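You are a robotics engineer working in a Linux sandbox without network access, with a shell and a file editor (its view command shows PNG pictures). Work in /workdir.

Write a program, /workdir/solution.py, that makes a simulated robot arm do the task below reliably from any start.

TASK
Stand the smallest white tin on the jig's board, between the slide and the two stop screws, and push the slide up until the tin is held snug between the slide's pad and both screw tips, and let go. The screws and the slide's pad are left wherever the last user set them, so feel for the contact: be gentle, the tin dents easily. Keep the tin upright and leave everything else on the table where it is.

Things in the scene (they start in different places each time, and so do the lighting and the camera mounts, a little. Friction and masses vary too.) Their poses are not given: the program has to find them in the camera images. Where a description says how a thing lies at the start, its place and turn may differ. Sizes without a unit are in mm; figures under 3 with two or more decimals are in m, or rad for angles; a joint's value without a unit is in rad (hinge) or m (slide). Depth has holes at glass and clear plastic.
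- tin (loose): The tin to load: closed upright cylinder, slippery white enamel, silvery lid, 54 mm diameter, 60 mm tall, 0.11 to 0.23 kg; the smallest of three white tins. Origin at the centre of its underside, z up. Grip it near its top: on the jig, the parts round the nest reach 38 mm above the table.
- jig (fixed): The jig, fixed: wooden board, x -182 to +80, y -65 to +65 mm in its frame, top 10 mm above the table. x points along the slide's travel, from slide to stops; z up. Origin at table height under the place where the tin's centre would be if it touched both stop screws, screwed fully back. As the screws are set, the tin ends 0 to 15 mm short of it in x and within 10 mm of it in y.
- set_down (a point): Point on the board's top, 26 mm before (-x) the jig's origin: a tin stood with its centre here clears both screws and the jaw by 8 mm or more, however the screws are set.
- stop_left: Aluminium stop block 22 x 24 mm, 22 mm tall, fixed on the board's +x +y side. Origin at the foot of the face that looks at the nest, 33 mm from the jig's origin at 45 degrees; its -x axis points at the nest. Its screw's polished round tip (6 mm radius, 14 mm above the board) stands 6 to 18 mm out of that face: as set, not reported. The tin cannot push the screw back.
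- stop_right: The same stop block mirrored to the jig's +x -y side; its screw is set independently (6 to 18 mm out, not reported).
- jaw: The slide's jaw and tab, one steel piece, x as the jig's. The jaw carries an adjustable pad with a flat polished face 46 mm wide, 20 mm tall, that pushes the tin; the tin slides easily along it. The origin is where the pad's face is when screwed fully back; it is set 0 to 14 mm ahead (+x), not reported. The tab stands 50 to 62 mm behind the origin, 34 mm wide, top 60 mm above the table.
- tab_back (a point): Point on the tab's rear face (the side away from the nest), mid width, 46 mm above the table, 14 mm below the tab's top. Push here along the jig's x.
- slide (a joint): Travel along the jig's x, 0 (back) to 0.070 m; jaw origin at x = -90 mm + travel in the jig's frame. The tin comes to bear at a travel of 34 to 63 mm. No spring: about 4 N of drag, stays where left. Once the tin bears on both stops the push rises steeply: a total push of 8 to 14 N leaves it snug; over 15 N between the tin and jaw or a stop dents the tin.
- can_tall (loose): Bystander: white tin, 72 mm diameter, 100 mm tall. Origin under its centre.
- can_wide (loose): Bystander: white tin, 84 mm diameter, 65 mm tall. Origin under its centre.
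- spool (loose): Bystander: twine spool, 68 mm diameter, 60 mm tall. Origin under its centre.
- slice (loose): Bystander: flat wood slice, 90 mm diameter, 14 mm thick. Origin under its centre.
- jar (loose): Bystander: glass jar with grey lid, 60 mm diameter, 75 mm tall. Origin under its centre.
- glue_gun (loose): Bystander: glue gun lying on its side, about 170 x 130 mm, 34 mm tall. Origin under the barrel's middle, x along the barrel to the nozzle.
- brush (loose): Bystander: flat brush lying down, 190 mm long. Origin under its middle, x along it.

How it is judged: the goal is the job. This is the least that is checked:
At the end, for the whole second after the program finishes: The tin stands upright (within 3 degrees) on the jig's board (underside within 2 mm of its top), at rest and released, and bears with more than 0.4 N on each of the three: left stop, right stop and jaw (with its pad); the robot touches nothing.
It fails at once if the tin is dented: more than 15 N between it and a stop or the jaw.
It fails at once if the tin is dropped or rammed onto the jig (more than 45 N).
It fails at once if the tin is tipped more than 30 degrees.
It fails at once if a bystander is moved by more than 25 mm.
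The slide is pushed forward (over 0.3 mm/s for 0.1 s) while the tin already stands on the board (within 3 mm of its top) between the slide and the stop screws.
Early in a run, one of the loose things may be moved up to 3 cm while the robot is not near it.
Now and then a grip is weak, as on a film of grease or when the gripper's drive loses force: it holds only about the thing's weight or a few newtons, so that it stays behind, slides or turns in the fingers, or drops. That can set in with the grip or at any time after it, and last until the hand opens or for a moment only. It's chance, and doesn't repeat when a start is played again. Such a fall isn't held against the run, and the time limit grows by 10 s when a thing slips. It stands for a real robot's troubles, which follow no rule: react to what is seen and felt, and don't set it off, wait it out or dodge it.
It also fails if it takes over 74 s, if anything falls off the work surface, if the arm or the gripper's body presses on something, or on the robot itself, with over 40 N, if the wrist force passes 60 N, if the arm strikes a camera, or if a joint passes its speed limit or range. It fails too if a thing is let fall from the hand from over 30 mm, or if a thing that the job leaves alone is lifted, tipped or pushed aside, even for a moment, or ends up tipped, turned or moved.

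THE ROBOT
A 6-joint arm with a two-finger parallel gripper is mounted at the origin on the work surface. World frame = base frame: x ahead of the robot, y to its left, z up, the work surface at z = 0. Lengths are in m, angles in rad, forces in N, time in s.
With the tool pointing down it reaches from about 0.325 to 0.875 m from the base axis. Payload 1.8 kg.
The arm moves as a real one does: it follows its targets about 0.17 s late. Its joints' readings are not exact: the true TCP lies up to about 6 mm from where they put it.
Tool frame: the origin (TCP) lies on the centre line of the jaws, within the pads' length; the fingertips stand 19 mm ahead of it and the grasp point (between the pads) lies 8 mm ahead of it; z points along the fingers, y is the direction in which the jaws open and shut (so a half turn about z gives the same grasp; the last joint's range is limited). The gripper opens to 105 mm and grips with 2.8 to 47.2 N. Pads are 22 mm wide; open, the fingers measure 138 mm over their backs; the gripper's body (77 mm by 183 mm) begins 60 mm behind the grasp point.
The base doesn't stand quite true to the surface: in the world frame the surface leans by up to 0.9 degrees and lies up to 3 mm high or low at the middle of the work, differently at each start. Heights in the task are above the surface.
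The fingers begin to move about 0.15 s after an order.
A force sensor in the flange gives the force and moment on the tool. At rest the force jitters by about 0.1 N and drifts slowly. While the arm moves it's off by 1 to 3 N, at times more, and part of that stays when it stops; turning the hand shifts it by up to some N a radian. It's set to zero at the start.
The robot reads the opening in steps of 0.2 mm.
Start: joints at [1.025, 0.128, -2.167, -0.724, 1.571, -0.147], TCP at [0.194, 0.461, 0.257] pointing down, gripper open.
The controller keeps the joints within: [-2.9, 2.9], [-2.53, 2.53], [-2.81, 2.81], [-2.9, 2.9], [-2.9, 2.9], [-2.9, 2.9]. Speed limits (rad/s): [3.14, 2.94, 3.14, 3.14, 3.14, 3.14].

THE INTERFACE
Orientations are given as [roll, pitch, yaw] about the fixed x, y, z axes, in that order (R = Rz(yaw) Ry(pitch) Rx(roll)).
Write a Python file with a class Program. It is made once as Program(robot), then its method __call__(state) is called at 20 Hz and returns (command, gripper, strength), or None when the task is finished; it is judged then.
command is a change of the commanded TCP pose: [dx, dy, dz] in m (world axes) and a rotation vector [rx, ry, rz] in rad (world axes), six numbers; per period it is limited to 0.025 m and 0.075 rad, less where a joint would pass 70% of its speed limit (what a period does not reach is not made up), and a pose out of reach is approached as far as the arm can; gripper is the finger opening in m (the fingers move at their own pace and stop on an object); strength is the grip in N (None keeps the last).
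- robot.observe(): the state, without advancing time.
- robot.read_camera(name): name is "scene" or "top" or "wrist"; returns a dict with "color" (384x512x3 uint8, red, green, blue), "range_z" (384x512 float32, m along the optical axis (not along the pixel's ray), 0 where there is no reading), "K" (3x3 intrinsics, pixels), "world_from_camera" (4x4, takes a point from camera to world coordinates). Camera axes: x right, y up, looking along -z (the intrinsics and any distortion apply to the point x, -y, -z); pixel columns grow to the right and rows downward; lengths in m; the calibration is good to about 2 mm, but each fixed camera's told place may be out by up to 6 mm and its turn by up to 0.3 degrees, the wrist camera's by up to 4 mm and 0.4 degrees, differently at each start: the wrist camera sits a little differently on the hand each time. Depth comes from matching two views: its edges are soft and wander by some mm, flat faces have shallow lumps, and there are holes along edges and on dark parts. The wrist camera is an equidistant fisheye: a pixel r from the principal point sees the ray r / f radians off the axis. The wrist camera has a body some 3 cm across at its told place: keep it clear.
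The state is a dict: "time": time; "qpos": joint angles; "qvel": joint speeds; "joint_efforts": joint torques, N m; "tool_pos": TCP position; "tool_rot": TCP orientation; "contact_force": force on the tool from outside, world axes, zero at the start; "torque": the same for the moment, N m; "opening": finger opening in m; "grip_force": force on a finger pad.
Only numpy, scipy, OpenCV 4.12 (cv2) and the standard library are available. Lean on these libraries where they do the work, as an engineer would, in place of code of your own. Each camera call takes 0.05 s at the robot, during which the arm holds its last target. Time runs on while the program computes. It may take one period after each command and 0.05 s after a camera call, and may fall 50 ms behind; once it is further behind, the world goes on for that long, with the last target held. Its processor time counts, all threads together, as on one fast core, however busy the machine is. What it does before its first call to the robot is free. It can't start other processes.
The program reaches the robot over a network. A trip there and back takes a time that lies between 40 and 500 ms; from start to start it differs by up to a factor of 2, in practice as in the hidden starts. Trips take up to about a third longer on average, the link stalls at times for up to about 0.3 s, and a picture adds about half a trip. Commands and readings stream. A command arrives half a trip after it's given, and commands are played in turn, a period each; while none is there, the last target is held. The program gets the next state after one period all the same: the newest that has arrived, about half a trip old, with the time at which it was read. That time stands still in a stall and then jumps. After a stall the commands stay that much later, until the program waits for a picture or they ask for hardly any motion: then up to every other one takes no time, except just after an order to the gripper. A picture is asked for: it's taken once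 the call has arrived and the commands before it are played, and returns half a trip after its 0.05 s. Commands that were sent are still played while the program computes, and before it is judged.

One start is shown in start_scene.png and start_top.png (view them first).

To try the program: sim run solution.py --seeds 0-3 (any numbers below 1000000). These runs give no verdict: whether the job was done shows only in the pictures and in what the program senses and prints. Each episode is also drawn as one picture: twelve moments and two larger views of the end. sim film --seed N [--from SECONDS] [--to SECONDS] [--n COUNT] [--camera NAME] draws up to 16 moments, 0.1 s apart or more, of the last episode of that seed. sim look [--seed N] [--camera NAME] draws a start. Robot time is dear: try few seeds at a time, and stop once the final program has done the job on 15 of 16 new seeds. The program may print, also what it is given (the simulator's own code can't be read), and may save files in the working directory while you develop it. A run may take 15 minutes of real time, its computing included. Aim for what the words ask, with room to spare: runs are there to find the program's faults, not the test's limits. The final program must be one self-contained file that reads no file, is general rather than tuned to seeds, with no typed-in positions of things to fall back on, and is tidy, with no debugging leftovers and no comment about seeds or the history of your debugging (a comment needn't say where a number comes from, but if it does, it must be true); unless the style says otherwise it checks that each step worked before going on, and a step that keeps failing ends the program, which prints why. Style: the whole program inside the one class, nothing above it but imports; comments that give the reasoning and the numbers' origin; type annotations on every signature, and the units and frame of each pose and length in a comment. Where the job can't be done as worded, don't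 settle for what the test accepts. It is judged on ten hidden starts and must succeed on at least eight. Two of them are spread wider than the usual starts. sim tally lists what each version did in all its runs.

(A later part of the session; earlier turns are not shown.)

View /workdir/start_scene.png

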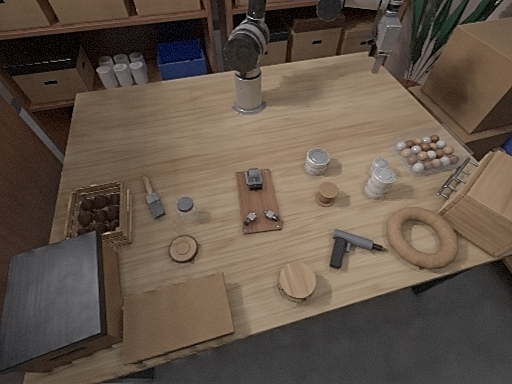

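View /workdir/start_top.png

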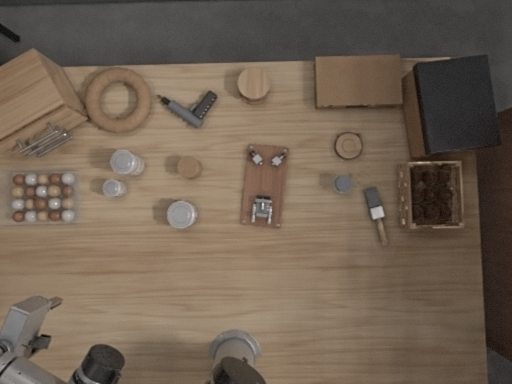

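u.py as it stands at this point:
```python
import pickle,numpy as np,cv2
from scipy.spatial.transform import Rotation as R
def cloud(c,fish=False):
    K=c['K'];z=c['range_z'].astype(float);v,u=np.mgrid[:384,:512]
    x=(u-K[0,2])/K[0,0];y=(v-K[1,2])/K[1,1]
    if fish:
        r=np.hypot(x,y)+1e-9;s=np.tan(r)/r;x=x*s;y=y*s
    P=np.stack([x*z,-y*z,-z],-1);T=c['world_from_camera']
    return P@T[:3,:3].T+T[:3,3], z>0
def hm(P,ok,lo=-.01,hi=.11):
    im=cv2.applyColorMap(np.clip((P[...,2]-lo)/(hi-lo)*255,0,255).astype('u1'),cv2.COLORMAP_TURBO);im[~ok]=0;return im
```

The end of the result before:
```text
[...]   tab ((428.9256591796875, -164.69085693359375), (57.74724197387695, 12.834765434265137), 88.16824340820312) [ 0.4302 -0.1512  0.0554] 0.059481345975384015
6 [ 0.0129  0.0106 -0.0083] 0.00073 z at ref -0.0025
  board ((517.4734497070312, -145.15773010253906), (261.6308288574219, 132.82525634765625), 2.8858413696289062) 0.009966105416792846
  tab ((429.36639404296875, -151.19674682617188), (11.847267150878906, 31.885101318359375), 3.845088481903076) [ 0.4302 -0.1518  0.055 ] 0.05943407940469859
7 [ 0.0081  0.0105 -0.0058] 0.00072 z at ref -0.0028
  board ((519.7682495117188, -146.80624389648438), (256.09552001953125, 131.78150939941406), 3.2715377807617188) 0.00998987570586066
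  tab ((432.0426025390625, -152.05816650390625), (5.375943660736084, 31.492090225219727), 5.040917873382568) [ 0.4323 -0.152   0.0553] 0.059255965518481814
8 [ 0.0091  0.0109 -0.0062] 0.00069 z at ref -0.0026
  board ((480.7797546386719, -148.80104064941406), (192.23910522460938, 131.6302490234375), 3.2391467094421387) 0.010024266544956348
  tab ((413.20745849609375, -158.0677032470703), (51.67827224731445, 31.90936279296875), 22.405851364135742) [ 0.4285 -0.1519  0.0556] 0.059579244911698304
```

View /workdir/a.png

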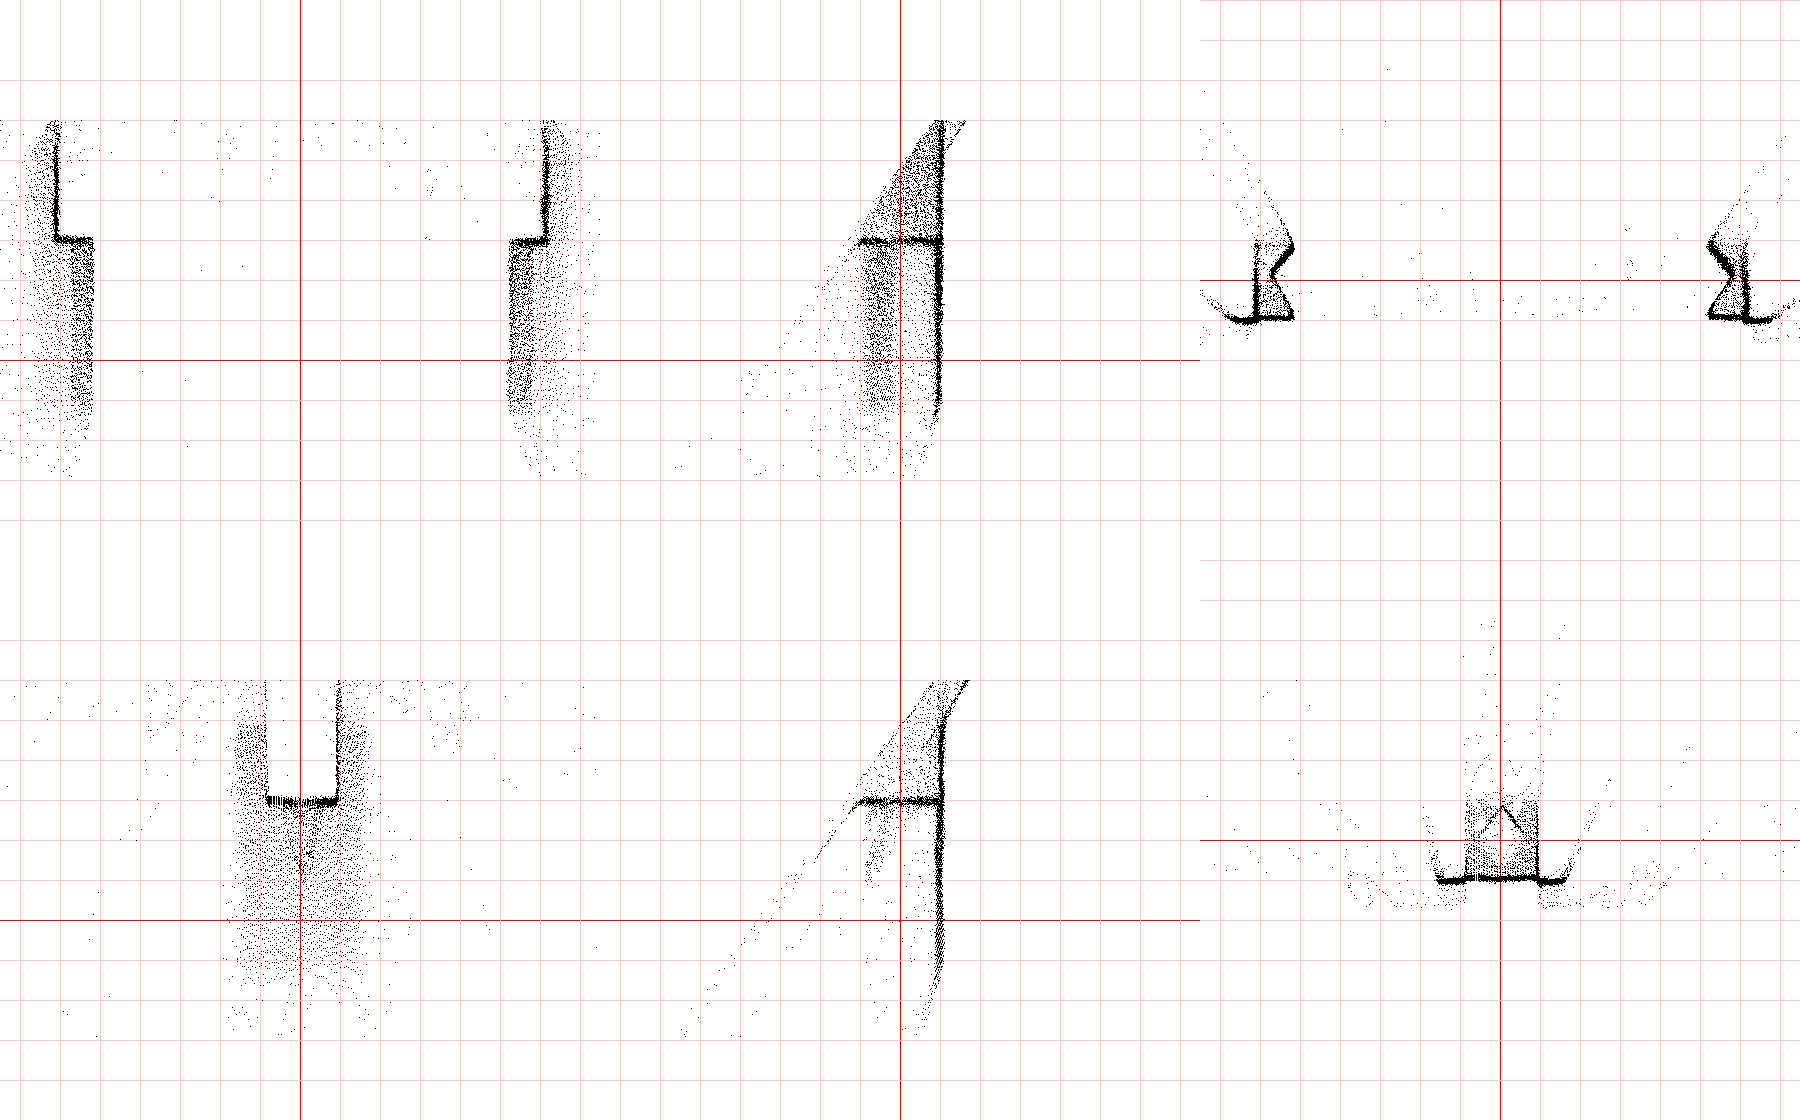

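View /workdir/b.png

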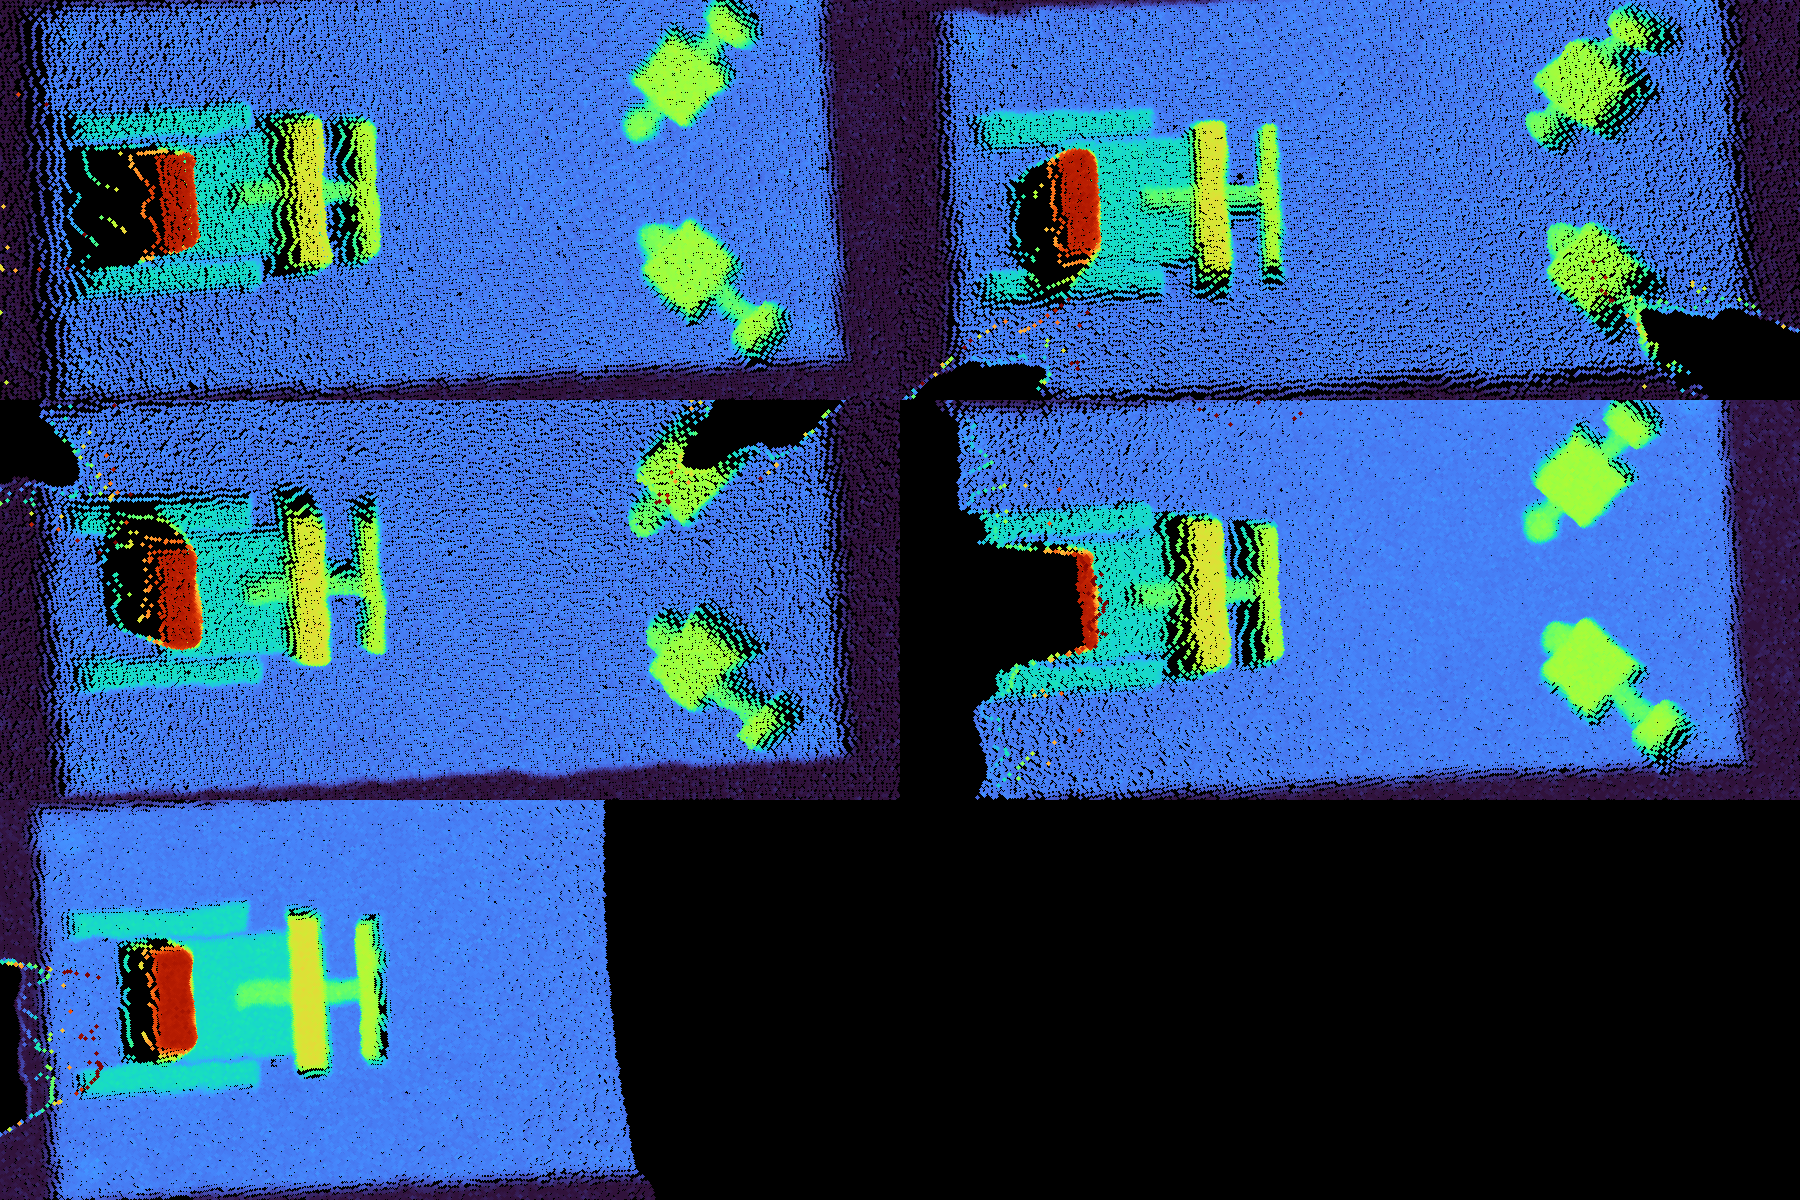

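```bash
cd /workdir; cat > v.py <<'E'
from u import *
np.set_printoptions(precision=2,suppress=True,linewidth=200)
def mode(v,w=.001):
    m=np.median(v)
    h,e=np.histogram(v,np.arange(v.min(),v.max()+.001,.0005));m=e[np.convolve(h,[1,2,1],'same').argmax()]+.00025
    for _ in range(3): m=v[np.abs(v-m)<w].mean()
    return m
A=[]
for k in range(8):
    d=pickle.load(open(f'data/g{k}.pkl','rb'));c,st=d['wrist'],d['st']
    P,ok=cloud(c,True);Q=(P[ok]-st['tool_pos'])@R.from_euler('xyz',st['tool_rot']).as_matrix()
    Q=Q[(np.abs(Q[:,0])<.02)&(np.abs(Q[:,1])<.075)&(Q[:,2]>-.05)&(Q[:,2]<.02)]
    r=[]
    for s in (1,-1):
        q=Q[Q[:,1]*s>.04]
        x=mode(q[q[:,2]>-.022,0]); y=mode(q[(q[:,2]<-.036)&(q[:,0]<x-.002),1]); z=mode(q[(q[:,0]<x-.002)&(s*(y-q[:,1])>.002),2])
        r+=[x,y,z]
    r=np.array(r)*1e3;A.append((r[:3]+r[3:])/2);print(r,A[-1],r[1]-r[4])
print(np.mean(A,0),np.std(A,0))
E
python3 v.py
```

```text
[  7.73  62.48 -29.28   7.68 -59.26 -29.79] [  7.7    1.61 -29.53] 121.74344079652352
[  9.65  61.7  -29.29   9.81 -60.98 -29.73] [  9.73   0.36 -29.51] 122.67728394815416
[  6.17  62.08 -27.02   6.61 -60.94 -26.83] [  6.39   0.57 -26.92] 123.02618560988803
[  7.84  58.88 -28.23   7.61 -63.88 -28.23] [  7.72  -2.5  -28.23] 122.75981129036109
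[ 10.44  61.66 -24.64  10.   -60.92 -24.95] [ 10.22   0.37 -24.8 ] 122.57496459782455
[ 11.73  62.89 -25.59  12.2  -60.47 -25.59] [ 11.97   1.21 -25.59] 123.35456514159273
[  9.22  60.87 -27.81   8.94 -62.66 -28.15] [  9.08  -0.89 -27.98] 123.53252692189164
[  9.25  63.24 -30.19   8.91 -60.1  -30.39] [  9.08   1.57 -30.29] 123.34256754192808
[  8.99   0.29 -27.86] [1.62 1.3  1.84]
```

```bash
cd /workdir; cat > solution.py <<'E'
from collections.abc import Callable, Generator
from typing import Any

import cv2
import numpy as np
from scipy import ndimage
from scipy.spatial.transform import Rotation


class Program:
    """Stands the small tin on the jig and pushes the slide up until the tin is snug.

    The top camera finds the jig and the tin roughly, the wrist camera measures them, and the
    force sensor ends the set-down and the push. Each step is a generator that yields one
    command per period.

    Units are m, rad, N and s. Points are in the world frame unless marked "tool" or "jig".
    A "height" is measured from the table, which is not quite the world's z = 0. A "cloud" has
    one row per pixel: world x, y, z, height, colour saturation (0 to 255).
    """

    Steps = Generator[np.ndarray, None, Any]

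    class Failed(Exception):
        """The job can't go on; the message says why."""

    PERIOD = 0.05
    TRIES = 4

    # The tin and the jig, from the task's description (m; x and y in the jig frame).
    TIN_RADIUS, TIN_HEIGHT = 0.027, 0.060
    BOARD_MID_X, BOARD_HALF, BOARD_TOP = -0.051, np.array([0.131, 0.065]), 0.010
    SET_DOWN_X = -0.026
    STOP_FACE, TIP_RADIUS = 0.033, 0.006
    NEST_TOP, TAB_TOP, TAB_THICK = 0.038, 0.060, 0.012

    # The hand (m, tool frame), from the robot's description.
    FINGERTIP_Z, BODY_Z, BODY_HALF = 0.019, -0.052, np.array([0.0385, 0.0915])
    PAD_HALF, FINGER_THICK, WIDE_OPEN = 0.011, 0.0165, 0.105
    PAD_LEDGE_Z = -0.028  # the pads' upper end: the mean of eight starts' wrist pictures

    # The fingertips go 22 mm down the tin: then they clear the nest's parts by 10 mm, and
    # the hand's body stays 9 mm above the tallest bystander.
    GRIP_DEPTH = 0.022
    CLEAR_OPEN = 0.076  # 11 mm beside the tin on each side
    GRIP = 14.0  # N: six times the heaviest tin's weight, yet under the 15 N that dents it
    LOOK_HEIGHT = 0.18  # of the TCP: the wrist camera sees the whole board from here
    SNUG = 11.0  # N: the middle of the 8 to 14 N that leaves the tin snug

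    # The height map: cell size (m), world xy of its first corner (m), number of cells.
    CELL, MAP_CORNER, MAP_SHAPE = 0.004, np.array([0.1, -0.72]), (225, 360)

    def __init__(self, robot: Any) -> None:
        self.robot = robot
        self.steps = self.job()
        self.state: dict[str, Any] = {}
        self.fresh = True  # False while a stalled link repeats an old state
        self.target = np.zeros(3)  # commanded TCP position
        self.turn = Rotation.identity()  # commanded TCP orientation
        self.opening = self.WIDE_OPEN  # commanded
        self.camera_shift = np.zeros(3)  # corrects the wrist camera's told place, tool frame
        self.table = np.zeros(3)  # the table near the last picture: z = table . (x, y, 1)
        self.heights = np.zeros(self.MAP_SHAPE, np.float32)
        self.jig_origin = np.zeros(2)  # world xy
        self.jig_yaw = 0.0

    def __call__(self, state: dict[str, Any]) -> tuple[np.ndarray, float, float] | None:
        self.fresh = state["time"] > self.state.get("time", -1.0)
        self.state = state
        try:
            return next(self.steps), self.opening, self.GRIP
        except StopIteration:
            return None
        except self.Failed as why:
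            print(f"Gave up at {state['time']:.1f} s: {why}")
            return None

    # ------------------------------------------------------------------ the job

    def job(self) -> Steps:
        """Survey, load the tin (again if it gets away), clamp it, and check the result."""
        self.target = np.array(self.state["tool_pos"], float)
        self.turn = Rotation.from_euler("xyz", self.state["tool_rot"])
        self.calibrate_wrist_camera()
        overview = self.picture("top")
        self.match_jig()
        tin = self.find_tin(overview)
        if tin is None:
            raise self.Failed("the top camera doesn't show the small tin")
        # The tin is no obstacle to itself, wherever it turns out to be by the time we get there.
        self.erase_from_map(tin[:2], self.TIN_RADIUS + 0.010)

        seat = self.find_seat((yield from self.look_at_jig()))
        # Set down in line with its seat, the tin meets both screws at once and can't wedge.
        spot = np.array([self.SET_DOWN_X, seat[1]])  # jig frame
        for _ in range(self.TRIES):
            tin = yield from self.seek_tin(tin[:2])
            if not (yield from self.pick(tin)) or not (yield from self.carry(spot)):
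                tin = yield from self.let_go()
                continue
            yield from self.lower_until_supported()
            tin = yield from self.let_go()
            view = yield from self.look_at_jig()
            seen = self.find_tin(view, tin[:2])
            if seen is not None and self.stands_at(seen, spot, 0.006):
                break
            print("The tin isn't standing at the set-down point: fetching it again.")
        else:
            raise self.Failed(f"the tin didn't get onto the jig in {self.TRIES} tries")

        push = yield from self.clamp(view, seat)
        seen = self.find_tin((yield from self.look_at_jig()), self.from_jig(seat))
        if seen is None or not self.stands_at(seen, seat, 0.004):
            raise self.Failed("after the push the tin doesn't stand against both screws")
        print(f"Done: the tin is seated, after a push of {push:.1f} N.")

    def look_at_jig(self) -> Steps:
        """Take a wrist picture of the whole board, refine the jig's pose, return the cloud."""
        for _ in range(self.TRIES):
            view = yield from self.look(self.from_jig([self.BOARD_MID_X, 0.0]), self.work_yaw())
            if self.fit_board(view):
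                return view
        raise self.Failed("the wrist camera doesn't show the jig's board")

    def seek_tin(self, guess: np.ndarray) -> Steps:
        """Find the tin from above the world xy `guess`; return it as find_tin does."""
        for _ in range(self.TRIES):
            view = yield from self.look(guess, self.work_yaw())
            tin = self.find_tin(view, guess)
            if tin is None:
                # Swing the hand in towards the base, out of the top camera's way.
                aside = 0.36 * guess / np.linalg.norm(guess)
                yield from self.move(np.r_[aside, 0.26], 0.3)
                tin = self.find_tin(self.picture("top"))
                if tin is None:
                    raise self.Failed("no upright small tin is in sight")
            elif np.linalg.norm(tin[:2] - guess) < 0.05:
                return tin
            guess = tin[:2]
        raise self.Failed("the wrist camera doesn't show the tin")

    def pick(self, tin: np.ndarray) -> Steps:
        """Grip the tin near its top; return whether the fingers closed on it."""
        self.erase_from_map(tin[:2], self.TIN_RADIUS + 0.007)
        grasp = tin[:3] + [0.0, 0.0, self.FINGERTIP_Z - self.GRIP_DEPTH]
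        self.opening = self.CLEAR_OPEN
        # With the fingertips 50 mm above the lid the hand can turn over any bystander.
        yield from self.move(grasp + [0.0, 0.0, self.GRIP_DEPTH + 0.05], 0.15, self.grasp_yaw(tin))
        # The arm bows a few mm off its line when fast, so stop short and finish slowly.
        yield from self.move(grasp + [0.0, 0.0, self.GRIP_DEPTH + 0.006], 0.08)
        free = yield from self.mean_force()
        if (yield from self.move(grasp, 0.035, stop=lambda: self.force()[2] - free[2] > 6.0)):
            print("A finger met something on the way down.")
            return False
        self.opening = 0.03
        yield from self.wait_for(lambda: self.state["grip_force"] > 0.7 * self.GRIP, 1.2)
        yield from self.pause(0.2)
        return not self.hand_empty()

    def carry(self, spot: np.ndarray) -> Steps:
        """Bring the tin over `spot` (jig xy); return False if it got away on the way."""
        start, goal = self.target.copy(), self.from_jig(spot)
        bend, height = self.plan_carry(start[:2], goal)
        reach = self.TIN_HEIGHT + self.FINGERTIP_Z - self.GRIP_DEPTH  # TCP to the underside
        lifted = self.above(start[:2], height + reach)
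        yield from self.move(lifted, 0.08, stop=self.hand_empty)
        held = self.tin_in_hand()
        if held is None or held - reach > 0.005:
            print("The tin slipped as it was lifted: gripping it afresh.")
            if held is not None:
                yield from self.move(start + [0.0, 0.0, max(held - reach, 0.0)], 0.04)
            return False
        end = self.above(goal, height + reach)
        yield from self.move(end, 0.14, self.work_yaw(), bend, self.hand_empty)
        if self.hand_empty():
            print("The tin slipped out on the way.")
        return not self.hand_empty()

    def lower_until_supported(self) -> Steps:
        """Lower the held tin until the board is felt, or just past where it is seen to be."""
        reach = self.tin_in_hand()
        if reach is None:
            return
        touch = self.above(self.target[:2], self.BOARD_TOP + reach)
        free = yield from self.mean_force()
        yield from self.move(touch + [0.0, 0.0, 0.004], 0.04,
                             stop=lambda: self.force()[2] - free[2] > 6.0)
        free = yield from self.mean_force()
        yield from self.creep(np.array([0.0, 0.0, -1.0]), 0.007, 0.005,
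                              lambda: self.force()[2] - free[2] > 3.0)
        yield from self.settle()

    def let_go(self) -> Steps:
        """Open the hand and rise straight up; return the world xy where the tin should be."""
        where = self.target[:2].copy()
        self.opening = self.CLEAR_OPEN
        yield from self.wait_for(lambda: self.state["opening"] > self.CLEAR_OPEN - 0.004, 1.5)
        yield from self.move(self.target + [0.0, 0.0, 0.03], 0.06, settle=False)
        yield from self.move(self.above(where, self.LOOK_HEIGHT), 0.15, settle=False)
        return where

    def clamp(self, view: np.ndarray, seat: np.ndarray) -> Steps:
        """Push the slide's tab with the shut fingers' edge; return the final push in N."""
        tab_x, pad_x = self.find_slide(view)  # jig frame
        travel = seat[0] - self.TIN_RADIUS - pad_x
        ahead = np.r_[np.cos(self.jig_yaw), np.sin(self.jig_yaw), 0.0]
        ahead[2] = self.table[:2] @ ahead[:2]
        gap = 0.012
        # The fingertips go 5 mm below the push point, which is 46 mm above the table.
        start = self.above(self.from_jig([tab_x - self.PAD_HALF - gap, 0.0]),
                           0.041 + self.FINGERTIP_Z)
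        self.opening = 0.0
        yield from self.move(start + [0.0, 0.0, 0.045], 0.15)
        free = yield from self.mean_force()
        if (yield from self.move(start, 0.05, stop=lambda: self.force()[2] - free[2] > 6.0)):
            yield from self.move(self.target + [0.0, 0.0, 0.05], 0.05)
            raise self.Failed("the fingers met something behind the slide's tab")
        yield from self.move(start + 0.005 * ahead, 0.012)
        free = yield from self.mean_force()

        def push() -> float:
            return float((free - self.force()) @ ahead)

        print("PUSH", self.state["time"], start, ahead, gap + travel, free)
        yield from self.creep(ahead, gap - 0.005 + travel - 0.005, 0.012, lambda: push() > 9.0)
        yield from self.creep(ahead, 0.016, 0.0012, lambda: push() > 10.0)
        yield from self.pause(1.0)
        final = push()
        yield from self.move(self.target - 0.008 * ahead, 0.012)
        yield from self.move(self.target + [0.0, 0.0, 0.05], 0.08, settle=False)
        return final

    # ------------------------------------------------------------------ motion and touch

    def command(self, position: np.ndarray, spin: np.ndarray | None = None) -> np.ndarray:
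        """The command that takes the target to `position` and turns it by rotvec `spin`."""
        spin = np.zeros(3) if spin is None else spin
        shift, self.target = position - self.target, position
        self.turn = Rotation.from_rotvec(spin) * self.turn
        return np.r_[shift, spin]

    def move(self, goal: np.ndarray, speed: float, yaw: float | None = None,
             bend: np.ndarray | None = None, stop: Callable[[], bool] | None = None,
             settle: bool = True) -> Steps:
        """Ease to `goal` at a mean `speed`, hand pointing down; return whether `stop` fired.

        With `bend` (world xy) the path is the quadratic Bezier curve with that control point.
        """
        start, spin = self.target, np.zeros(3)
        if yaw is not None:
            spin = (Rotation.from_euler("xyz", [np.pi, 0.0, yaw]) * self.turn.inv()).as_rotvec()
        middle = (start + goal) / 2
        if bend is not None:
            middle[:2] = bend
        outline = self.bezier(start, middle, goal, np.linspace(0.0, 1.0, 20))
        length = np.linalg.norm(np.diff(outline, axis=0), axis=1).sum()
        # A mean of 0.85 rad/s peaks at 0.067 rad a period, within the command's limit.
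        count = int(max(length / speed, np.linalg.norm(spin) / 0.85, 0.4) / self.PERIOD) + 1
        share = (1 - np.cos(np.linspace(0.0, np.pi, count + 1))) / 2
        for point, part in zip(self.bezier(start, middle, goal, share[1:]), np.diff(share)):
            if stop is not None and stop():
                # Fall back to where the arm was, as the target runs ahead of it.
                yield from self.move(np.array(self.state["tool_pos"]), 0.1)
                return True
            yield self.command(point, part * spin)
        if settle:
            yield from self.settle()
        return stop is not None and stop()

    @staticmethod
    def bezier(start: np.ndarray, middle: np.ndarray, end: np.ndarray,
               share: np.ndarray) -> np.ndarray:
        """Points at `share` (0 to 1) along one quadratic Bezier curve or several."""
        s = share[:, None]
        return (1 - s) ** 2 * start + 2 * s * (1 - s) * middle + s ** 2 * end

    def creep(self, direction: np.ndarray, distance: float, speed: float,
              stop: Callable[[], bool]) -> Steps:
        """Advance steadily, but never blind in a stall; return whether `stop` fired."""
        while distance > 1e-6 and not stop():
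            step = min(speed * self.PERIOD, distance) if self.fresh else 0.0
            distance -= step
            yield self.command(self.target + step * direction)
        return stop()

    def settle(self) -> Steps:
        """Wait for the arm to arrive and stand still."""
        yield from self.pause(0.3)  # the link's trip and the arm's 0.17 s lag
        yield from self.wait_for(
            lambda: np.linalg.norm(self.state["tool_pos"] - self.target) < 0.002
            and np.abs(self.state["qvel"]).max() < 0.015, 0.8)

    def pause(self, duration: float) -> Steps:
        """Hold still for `duration`."""
        yield from self.wait_for(lambda: False, duration)

    def wait_for(self, done: Callable[[], bool], limit: float) -> Steps:
        """Hold still until `done`, for at most `limit` seconds of the robot's clock."""
        yield self.command(self.target)
        end = self.state["time"] + limit - self.PERIOD
        while not done() and self.state["time"] < end:
            yield self.command(self.target)

    def force(self) -> np.ndarray:
        """The force on the tool, world axes, the sensor's offset included."""
        return np.asarray(self.state["contact_force"])

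    def mean_force(self) -> Steps:
        """Hold still for four periods and return the mean force."""
        readings = []
        for _ in range(4):
            yield self.command(self.target)
            readings.append(self.force())
        return np.mean(readings, axis=0)

    def hand_empty(self) -> bool:
        """Whether the fingers have shut further than the tin would let them."""
        return self.state["opening"] < 0.042

    # ------------------------------------------------------------------ frames and planning

    def above(self, xy: np.ndarray, height: float) -> np.ndarray:
        """The world point `height` above the table at world `xy`."""
        return np.r_[xy, self.table @ np.r_[xy, 1.0] + height]

    @staticmethod
    def axes(yaw: float) -> np.ndarray:
        """The 2 x 2 rotation whose columns are the axes of a frame turned by `yaw`."""
        return np.array([[np.cos(yaw), -np.sin(yaw)], [np.sin(yaw), np.cos(yaw)]])

    def from_jig(self, xy: np.ndarray | list[float]) -> np.ndarray:
        """Jig xy to world xy."""
        return self.jig_origin + self.axes(self.jig_yaw) @ xy

    def to_jig(self, xy: np.ndarray) -> np.ndarray:
        """World xy (one point or rows of them) to jig xy."""
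        return (xy - self.jig_origin) @ self.axes(self.jig_yaw)

    def to_tool(self, points: np.ndarray) -> np.ndarray:
        """World points to the tool frame."""
        turn = Rotation.from_euler("xyz", self.state["tool_rot"]).as_matrix()
        return (points - self.state["tool_pos"]) @ turn

    def work_yaw(self) -> float:
        """The hand's yaw with the fingers across the jig, the last joint near mid range."""
        return (self.jig_yaw + np.pi / 2) % np.pi - np.pi / 2

    def cell_centres(self) -> np.ndarray:
        """World xy of each cell of the height map."""
        return self.MAP_CORNER + (np.stack(np.indices(self.MAP_SHAPE), -1) + 0.5) * self.CELL

    def cells(self, xy: np.ndarray) -> tuple[np.ndarray, np.ndarray]:
        """Map indices of world `xy`; whatever lies outside falls in the border cells."""
        index = np.clip((xy - self.MAP_CORNER) // self.CELL, 0, np.array(self.MAP_SHAPE) - 1)
        return index[..., 0].astype(int), index[..., 1].astype(int)

    def erase_from_map(self, xy: np.ndarray, radius: float) -> None:
        """Clear the height map within `radius` of world `xy`."""
        self.heights[np.linalg.norm(self.cell_centres() - xy, axis=-1) < radius] = 0.0

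    def grasp_yaw(self, tin: np.ndarray) -> float:
        """The hand's yaw that leaves most room round the fingers and, next, the body."""
        offsets = self.cell_centres() - tin[:2]
        near = np.linalg.norm(offsets, axis=-1) < 0.14
        tips = tin[3] - self.GRIP_DEPTH  # height
        body = tips + self.FINGERTIP_Z - self.BODY_Z

        def room(yaw: float, half: np.ndarray, height: float) -> float:
            """Distance from a box of `half` sizes to anything within 15 mm of `height`."""
            things = offsets[near & (self.heights > height - 0.015)] @ self.axes(yaw)
            outside = np.maximum(np.abs(things) - half, 0.0)
            return np.linalg.norm(outside, axis=1).min(initial=0.02)  # 20 mm is plenty

        fingers = np.array([self.PAD_HALF, self.CLEAR_OPEN / 2 + self.FINGER_THICK])
        turns = np.radians(np.arange(-90, 91, 10))
        yaws = self.work_yaw() + turns
        finger_room = np.array([room(yaw, fingers, tips) for yaw in yaws])
        body_room = np.array([room(yaw, self.BODY_HALF, body) for yaw in yaws])
        best = np.argmax(finger_room + 0.25 * body_room - 0.001 * np.abs(turns))
        if finger_room[best] < 0.002:
            raise self.Failed("there is no room for the fingers beside the tin")
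        return float(yaws[best])

    def plan_carry(self, start: np.ndarray, goal: np.ndarray) -> tuple[np.ndarray, float]:
        """Choose a curve between two world xy; return its bend and the underside's height.

        Going low and round things is preferred to going over them: a tin that slips out then
        lands upright on a flat place, and hits nothing.
        """
        def highest_within(radius: float) -> np.ndarray:
            size = 2 * round((radius + 0.014) / self.CELL) + 1  # 14 mm to spare
            disc = cv2.getStructuringElement(cv2.MORPH_ELLIPSE, (size, size))
            return cv2.dilate(self.heights, disc)

        tips = self.TIN_HEIGHT - self.GRIP_DEPTH  # above the tin's underside
        under = highest_within(self.TIN_RADIUS)
        needed = np.maximum.reduce([
            under,
            highest_within(self.TIN_RADIUS + self.FINGER_THICK) - tips,
            highest_within(self.BODY_HALF[1]) - (tips + self.FINGERTIP_Z - self.BODY_Z)])
        grid = np.mgrid[-0.4:0.41:0.04, -0.4:0.41:0.04].reshape(2, -1).T
        bends = (start + goal) / 2 + grid
        paths = self.bezier(start, bends[:, None], goal, np.linspace(0.0, 1.0, 80))
        cells = self.cells(paths)
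        height = np.maximum(needed[cells].max(axis=1), self.NEST_TOP) + 0.010
        pieces = np.linalg.norm(np.diff(paths, axis=1), axis=2)
        # In metres of path: 10 mm more height costs 0.1, and a stretch over a thing 10 mm
        # high counts double.
        cost = 10 * height + (pieces * (1 + 100 * np.maximum(under[cells][:, 1:], 0))).sum(axis=1)
        radius = np.linalg.norm(paths, axis=2)
        cost += 100 * np.maximum(np.abs(radius - 0.6) - 0.25, 0).max(axis=1)  # stay in reach
        best = np.argmin(cost)
        return bends[best], float(height[best])

    # ------------------------------------------------------------------ vision

    def look(self, xy: np.ndarray, yaw: float) -> Steps:
        """Take a wrist picture from above world `xy`, the fingers out of the way."""
        self.opening = self.WIDE_OPEN
        yield from self.move(self.above(xy, self.LOOK_HEIGHT), 0.28, yaw)
        yield from self.wait_for(lambda: self.state["opening"] > self.WIDE_OPEN - 0.004, 1.0)
        return self.picture("wrist")

    def read_points(self, camera: str) -> tuple[np.ndarray, np.ndarray]:
        """Read a camera; return world points and their colour saturation."""
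        shot = self.robot.read_camera(camera)
        depth, intrinsics, pose = shot["range_z"], shot["K"], shot["world_from_camera"]
        good = depth > 0
        if camera == "wrist":
            # Soft edges leave points in mid air: drop those where depth jumps by over 8 %.
            kernel = np.ones((3, 3), np.uint8)
            nearest = cv2.erode(np.where(good, depth, np.float32(9.0)), kernel)
            good &= cv2.dilate(depth, kernel) - nearest < 0.08 * depth
        rows, columns = np.nonzero(good)
        ray = (np.c_[columns, rows] - intrinsics[:2, 2]) / np.diag(intrinsics)[:2]
        if camera == "wrist":
            angle = np.linalg.norm(ray, axis=1, keepdims=True) + 1e-9
            ray *= np.tan(angle) / angle
        local = np.c_[ray[:, 0], -ray[:, 1], -np.ones(len(ray))] * depth[good][:, None]
        points = local @ pose[:3, :3].T + pose[:3, 3]
        if camera == "wrist":
            points += Rotation.from_euler("xyz", self.state["tool_rot"]).apply(self.camera_shift)
        return points, cv2.cvtColor(shot["color"], cv2.COLOR_RGB2HSV)[..., 1][good]

    def picture(self, camera: str) -> np.ndarray:
        """Return a camera's cloud, and update the table plane and the height map from it."""
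        points, saturation = self.read_points(camera)
        if camera == "wrist":
            scene = self.to_tool(points)[:, 2] > self.FINGERTIP_Z + 0.03  # not the hand
            points, saturation = points[scene], saturation[scene]
        sample = points[::11]
        sample = sample[(np.abs(sample[:, 2]) < 0.025) & (np.hypot(*sample[:, :2].T) < 0.9)]
        if len(sample) < 500:
            raise self.Failed(f"the {camera} camera doesn't show the table")
        last = 0.002 if camera == "wrist" else 0.004  # about twice the depth's noise
        self.table = self.fit_plane(sample, (0.010, 0.006, 0.004, last, last))
        height = points[:, 2] - points[:, :2] @ self.table[:2] - self.table[2]
        tops = np.full(self.MAP_SHAPE, -1.0, np.float32)
        np.maximum.at(tops, self.cells(points[:, :2]), height.astype(np.float32))
        tops = cv2.medianBlur(tops, 3)
        self.heights = np.where(tops > -0.5, tops, self.heights)
        return np.c_[points, height, saturation]

    @staticmethod
    def fit_plane(points: np.ndarray, bands: tuple[float, ...]) -> np.ndarray:
        """Fit z = plane . (x, y, 1), each time to the points within the next of `bands`."""
        terms = np.c_[points[:, :2], np.ones(len(points))]
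        plane = np.array([0.0, 0.0, np.median(points[:, 2])])
        for band in bands:
            close = np.abs(terms @ plane - points[:, 2]) < band
            plane = np.linalg.lstsq(terms[close], points[close, 2], rcond=None)[0]
        return plane

    @staticmethod
    def densest(values: np.ndarray) -> float:
        """The middle of the 2 mm band holding most values: where a face seen edge on lies."""
        ordered = np.sort(values)
        ends = np.searchsorted(ordered, ordered + 0.002)
        first = np.argmax(ends - np.arange(len(ordered)))
        return float(ordered[first:ends[first]].mean())

    def calibrate_wrist_camera(self) -> None:
        """Find the error in the wrist camera's told place from where it sees the open fingers."""
        points = self.to_tool(self.read_points("wrist")[0])
        points = points[(np.abs(points - [0.0, 0.0, -0.015]) < [0.02, 0.075, 0.035]).all(axis=1)]
        corners = []
        for side in (1, -1):
            x, y, z = points[side * points[:, 1] > 0.04].T
            if len(x) < 300:
                raise self.Failed("the wrist camera doesn't show the fingers")
            edge = self.densest(x[z > -0.022])  # the pad's edge that faces the camera
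            behind = x < edge - 0.002
            inner = self.densest(y[behind & (z < -0.036)])  # the finger's face above the pad
            ledge = self.densest(z[behind & (side * (inner - y) > 0.002)])
            corners.append([edge, inner, ledge])
        shift = [self.PAD_HALF, 0.0, self.PAD_LEDGE_Z] - np.mean(corners, axis=0)
        self.camera_shift = np.clip(shift, -0.006, 0.006)  # 4 mm of mount, 2 mm of calibration

    def match_jig(self) -> None:
        """Find the jig's rough pose by matching its relief against the height map."""
        tall = ndimage.binary_opening(self.heights > 0.045, iterations=3)  # spares the thin tab
        relief = np.clip(self.heights, -0.005, 0.025)
        relief[ndimage.binary_dilation(tall, iterations=3)] = 0.0
        half = 42  # cells: the board with a rim of table fits at any turn
        offsets = np.stack(np.mgrid[-half:half + 1, -half:half + 1], -1) * self.CELL
        best = (0.0, 0.0, np.zeros(2))
        for yaw in np.radians(np.arange(-180, 180, 5)):
            local = offsets @ self.axes(yaw)
            x, y = local[..., 0] + self.BOARD_MID_X, np.abs(local[..., 1])  # jig frame
            model = self.BOARD_TOP * (np.abs(local) < self.BOARD_HALF).all(axis=-1)
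            model[np.hypot(x - 0.033, y - 0.033) < 0.014] = 0.025  # stop blocks
            model[(x > -0.152) & (x < -0.08) & (y < 0.024)] = 0.025  # slide
            window = (np.abs(local) < self.BOARD_HALF + 0.02).all(axis=-1)
            scores = cv2.matchTemplate(relief, model.astype(np.float32), cv2.TM_CCOEFF_NORMED,
                                       mask=window.astype(np.float32))
            scores[~(scores < 0.999)] = 0.0  # unseen, perfectly flat areas divide by zero
            if scores.max() > best[0]:
                index = np.array(np.unravel_index(scores.argmax(), scores.shape))
                best = (scores.max(), yaw, self.MAP_CORNER + (index + half + 0.5) * self.CELL)
        score, self.jig_yaw, middle = best
        if score < 0.65:  # the jig scores about 0.9, other things about 0.6
            raise self.Failed("the top camera doesn't show the jig")
        self.jig_origin = middle - self.axes(self.jig_yaw) @ [self.BOARD_MID_X, 0.0]

    def fit_board(self, view: np.ndarray) -> bool:
        """Refine the jig's pose from the board's outline; return whether its size is right."""
        local = self.to_jig(view[:, :2]) - [self.BOARD_MID_X, 0.0]
        flat = (np.abs(local) < self.BOARD_HALF + 0.025).all(axis=1)
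        flat &= np.abs(view[:, 3] - self.BOARD_TOP) < 0.0025
        points = view[flat, :2]
        covered = np.zeros(self.MAP_SHAPE, bool)
        covered[self.cells(points)] = True
        # Opening drops the thin rings where the neighbours' sides pass the board's height.
        labels, count = ndimage.label(ndimage.binary_opening(covered, np.ones((3, 3))))
        if count == 0:
            return False
        owner = labels[self.cells(points)]
        points = points[owner == np.bincount(owner[owner > 0]).argmax()]
        middle, size, degrees = cv2.minAreaRect((1000 * points).astype(np.float32))
        if np.abs(np.sort(size)[::-1] / 2000 - self.BOARD_HALF).max() > 0.004:
            return False
        self.jig_yaw += (np.radians(degrees) - self.jig_yaw + np.pi / 4) % (np.pi / 2) - np.pi / 4
        self.jig_origin = np.array(middle) / 1000 - self.axes(self.jig_yaw) @ [self.BOARD_MID_X, 0]
        return True

    def find_seat(self, view: np.ndarray) -> np.ndarray:
        """Measure both screws; return the jig xy of a tin that touches their tips."""
        raised = view[(view[:, 3] > 0.021) & (view[:, 3] < self.NEST_TOP)]
        local = self.to_jig(raised[:, :2])
        balls = []  # centres of the round tips, jig frame
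        for angle in (np.pi / 4, -np.pi / 4):
            along, across = (local @ self.axes(angle)).T
            screw = along[(np.abs(across) < 0.004) & (along > 0.008) & (along < self.STOP_FACE)]
            if len(screw) < 8:
                raise self.Failed("the wrist camera doesn't show a stop screw")
            tip = np.clip(np.percentile(screw, 2), self.STOP_FACE - 0.018, self.STOP_FACE - 0.006)
            balls.append(self.axes(angle)[:, 0] * (tip + self.TIP_RADIUS))
        chord = balls[0] - balls[1]
        span = np.linalg.norm(chord)
        back = np.sqrt((self.TIN_RADIUS + self.TIP_RADIUS) ** 2 - (span / 2) ** 2)
        return np.mean(balls, axis=0) + back * np.array([-chord[1], chord[0]]) / span

    def find_slide(self, view: np.ndarray) -> tuple[float, float]:
        """Return the jig x of the tab's rear face and of the pad's face."""
        x, y = self.to_jig(view[:, :2]).T
        height = view[:, 3]
        behind_tin = (x > -0.17) & (x < self.SET_DOWN_X - self.TIN_RADIUS - 0.004)
        tab = x[behind_tin & (np.abs(y) < 0.012) & (np.abs(height - self.TAB_TOP) < 0.003)]
        jaw = x[behind_tin & (np.abs(y) < 0.018) & (height > 0.026) & (height < 0.036)]
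        if len(tab) < 30 or len(jaw) < 30:
            raise self.Failed("the wrist camera doesn't show the slide")
        return float(np.median(tab)) - self.TAB_THICK / 2, float(np.percentile(jaw, 97))

    def find_tin(self, cloud: np.ndarray, near: np.ndarray | None = None) -> np.ndarray | None:
        """Find the small tin, within 0.2 m of world xy `near` if given.

        Returns its lid's centre (world x, y, z), the lid's height and its tilt, or None.
        """
        cloud = cloud[(cloud[:, 3] > 0.048) & (cloud[:, 3] < 0.12)]
        if near is not None:
            cloud = cloud[np.linalg.norm(cloud[:, :2] - near, axis=1) < 0.2]
        covered = np.zeros(self.MAP_SHAPE, bool)
        covered[self.cells(cloud[:, :2])] = True
        covered = ndimage.binary_opening(ndimage.binary_fill_holes(covered), iterations=2)
        labels, count = ndimage.label(ndimage.binary_dilation(covered))
        owner = labels[self.cells(cloud[:, :2])]
        best, least = None, 12.0
        for label in range(1, count + 1):
            thing = cloud[owner == label]
            if len(thing) < 80:
                continue
            surface = thing[:, [0, 1, 3]]
            plane = self.fit_plane(surface, (0.010, 0.006, 0.004, 0.003, 0.003))
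            lid = thing[np.abs(surface[:, :2] @ plane[:2] + plane[2] - surface[:, 2]) < 0.003]
            if len(lid) < 0.4 * len(thing):
                continue
            middle, radius = cv2.minEnclosingCircle((1000 * lid[:, :2]).astype(np.float32))
            xy = np.array(middle) / 1000
            height = plane @ np.r_[xy, 1.0]
            # The lid is 60 mm up, or as much as 70 if the tin has a foot on the board.
            outside = np.abs(self.to_jig(xy) - [self.BOARD_MID_X, 0.0]) - self.BOARD_HALF
            highest = self.TIN_HEIGHT + self.BOARD_TOP * (outside.max() < self.TIN_RADIUS)
            misfit = height - np.clip(height, self.TIN_HEIGHT, highest)
            # Size rules out the other tins, height the jar, and colour the spool.
            cost = (((radius / 1000 - self.TIN_RADIUS) / 0.003) ** 2 + (misfit / 0.003) ** 2
                    + (np.median(lid[:, 4]) / 25) ** 2)
            if cost < least:
                tilt = np.arctan(np.hypot(*plane[:2]))
                best, least = np.r_[self.above(xy, height), height, tilt], cost
        return best

    def stands_at(self, tin: np.ndarray, xy: np.ndarray, within: float) -> bool:
        """Whether the tin stands upright on the board, `within` that distance of jig `xy`."""
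        return bool(np.linalg.norm(self.to_jig(tin[:2]) - xy) < within
                    and abs(tin[3] - self.BOARD_TOP - self.TIN_HEIGHT) < 0.003
                    and tin[4] < np.radians(3))

    def tin_in_hand(self) -> float | None:
        """How far the held tin's underside is ahead of the TCP (tool z), or None if it's gone."""
        if self.hand_empty():
            return None
        points = self.to_tool(self.read_points("wrist")[0])
        lid = points[(np.hypot(*points[:, :2].T) < 0.018) & (np.abs(points[:, 2]) < 0.022), 2]
        return float(np.median(lid)) + self.TIN_HEIGHT if len(lid) > 200 else None
E
cat > dbg_tail.py <<'E'


import pickle, os, time as _t
_P = Program
class _Rob:
    def __init__(s, r, o): s.r = r; s.o = o
    def read_camera(s, n):
        c = s.r.read_camera(n); s.o.pics.append((n, c, s.o.state)); return c
    def observe(s): return s.r.observe()
class Program(_P):
    def __init__(s, robot):
        s.pics = []; s.log = []; s.ev = []
        super().__init__(_Rob(robot, s))
    def __call__(s, st):
        try:
            r = super().__call__(st)
        except Exception:
            s.dump(); raise
        s.log.append((st, s.target.copy(), s.opening))
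        if r is None: s.dump()
        return r
    def dump(s):
        tag = '%08d' % (int(abs(s.pics[1][1]['world_from_camera'][0, 3]) * 1e8))
        pickle.dump((s.log, s.pics, s.ev), open(f'/workdir/data/r{tag}.pkl', 'wb')); print('tag', tag)
def _wrap(n):
    f = getattr(_P, n)
    def g(s, *a, **k):
        r = f(s, *a, **k)
        x = r
        if n in ('fit_board', 'match_jig'): x = (r, s.jig_origin, s.jig_yaw, s.table)
        if n == 'calibrate_wrist_camera': x = s.camera_shift
        if n == 'find_tin' and r is not None: x = (r, s.to_jig(r[:2]))
        with np.printoptions(precision=4, suppress=True, legacy='1.25'): print(f"{s.state['time']:.1f} {n} {x}")
        s.ev.append((s.state['time'], n, x))
        return r
    setattr(Program, n, g)
for _n in 'calibrate_wrist_camera match_jig fit_board find_seat find_slide find_tin tin_in_hand grasp_yaw plan_carry'.split(): _wrap(_n)
E
cat > off.py <<'E'
import pickle,numpy as np,time,glob
from solution import Program
np.set_printoptions(precision=4,suppress=True,linewidth=200)
class Rb:
    def read_camera(s,n): return s.d[n]
rb=Rb()
for k in range(8):
    rb.d=pickle.load(open(f'data/g{k}.pkl','rb'));p=Program(rb);p.state=rb.d['st'];t=time.process_time()
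    p.calibrate_wrist_camera();o=p.picture('top');p.match_jig();tin=p.find_tin(o);p.erase_from_map(tin[:2],.037)
    print(k,p.camera_shift,p.jig_origin,round(p.jig_yaw,3),tin,round(p.grasp_yaw(tin),2),p.plan_carry(tin[:2],p.from_jig([-.026,0])),time.process_time()-t)
    if k==1:
        log,pics=pickle.load(open('data/e0.pkl','rb'))
        for i in range(1,8):
            rb.d['wrist'],p.state=pics[i];v=p.picture('wrist')
            if i<4: print('   ',p.find_tin(v,tin[:2]))
            else: print('   ',p.fit_board(v),p.jig_origin,p.jig_yaw,p.find_seat(v),p.find_slide(v))
E
python3 off.py
```

```text
0 [ 0.0033 -0.0016  0.0016] [ 0.6513 -0.0888] 0.262 [0.4877 0.3028 0.0707 0.0606 0.0953] 0.26 (array([0.5169, 0.0637]), 0.07502935081720352) 1.035864978
1 [ 0.0013 -0.0004  0.0015] [ 0.5688 -0.1456] 0.087 [0.4265 0.2859 0.059  0.0605 0.0792] -0.79 (array([0.6047, 0.269 ]), 0.04800000041723251) 0.965333073
    [0.4409 0.2804 0.0566 0.0606 0.0021]
    [0.4411 0.2805 0.0566 0.0605 0.0034]
    [0.4402 0.2807 0.0565 0.0605 0.0053]
    True [ 0.5691 -0.1436] 0.054191749560397726 [-0.0071 -0.0048] (-0.14378140002359413, -0.0725823107284377)
    True [ 0.5684 -0.1447] 0.0553802184863592 [-0.0065 -0.0029] (-0.14446999406248706, -0.07336150494069242)
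    True [ 0.5689 -0.1439] 0.05378631657394671 [-0.006 -0.005] (-0.14467095685799727, -0.07190130096147881)
    True [ 0.5719 -0.1438] 0.05706566656124311 [-0.0091 -0.0053] (-0.14442584017035442, -0.07480184503855368)
2 [ 0.0046 -0.0006 -0.0011] [ 0.6273 -0.0648] 0.262 [0.5457 0.0745 0.0636 0.0593 0.0254] 0.26 (array([0.5339, 0.0415]), 0.04800000041723251) 0.9609600900000004
3 [0.0032 0.0025 0.0003] [0.5633 0.0072] 0.262 [0.5176 0.1782 0.0616 0.0605 0.0439] -0.09 (array([0.5279, 0.0093]), 0.04800000041723251) 0.9276377719999997
4 [ 0.0007 -0.0003 -0.0032] [ 0.6768 -0.0856] 0.087 [0.496  0.0939 0.0619 0.0593 0.0879] 0.09 (array([0.6134, 0.0031]), 0.04800000041723251) 0.9393820750000001
5 [-0.001  -0.0012 -0.0024] [0.6282 0.0131] -0.175 [0.4845 0.3985 0.0575 0.0587 0.1205] -0.17 (array([0.7835, 0.2081]), 0.04800000041723251) 0.9274057449999997
6 [ 0.0019  0.0009 -0.    ] [ 0.6042 -0.1669] -0.175 [0.4436 0.2261 0.0661 0.0601 0.0655] -1.4 (array([ 0.5911, -0.0481]), 0.04800000041723251) 0.9403311639999998
7 [ 0.0019 -0.0016  0.0023] [ 0.5842 -0.1829] -0.175 [0.5732 0.0684 0.0608 0.0599 0.0507] -0.17 (array([ 0.5259, -0.1349]), 0.04800000041723251) 0.9513041190000013
```

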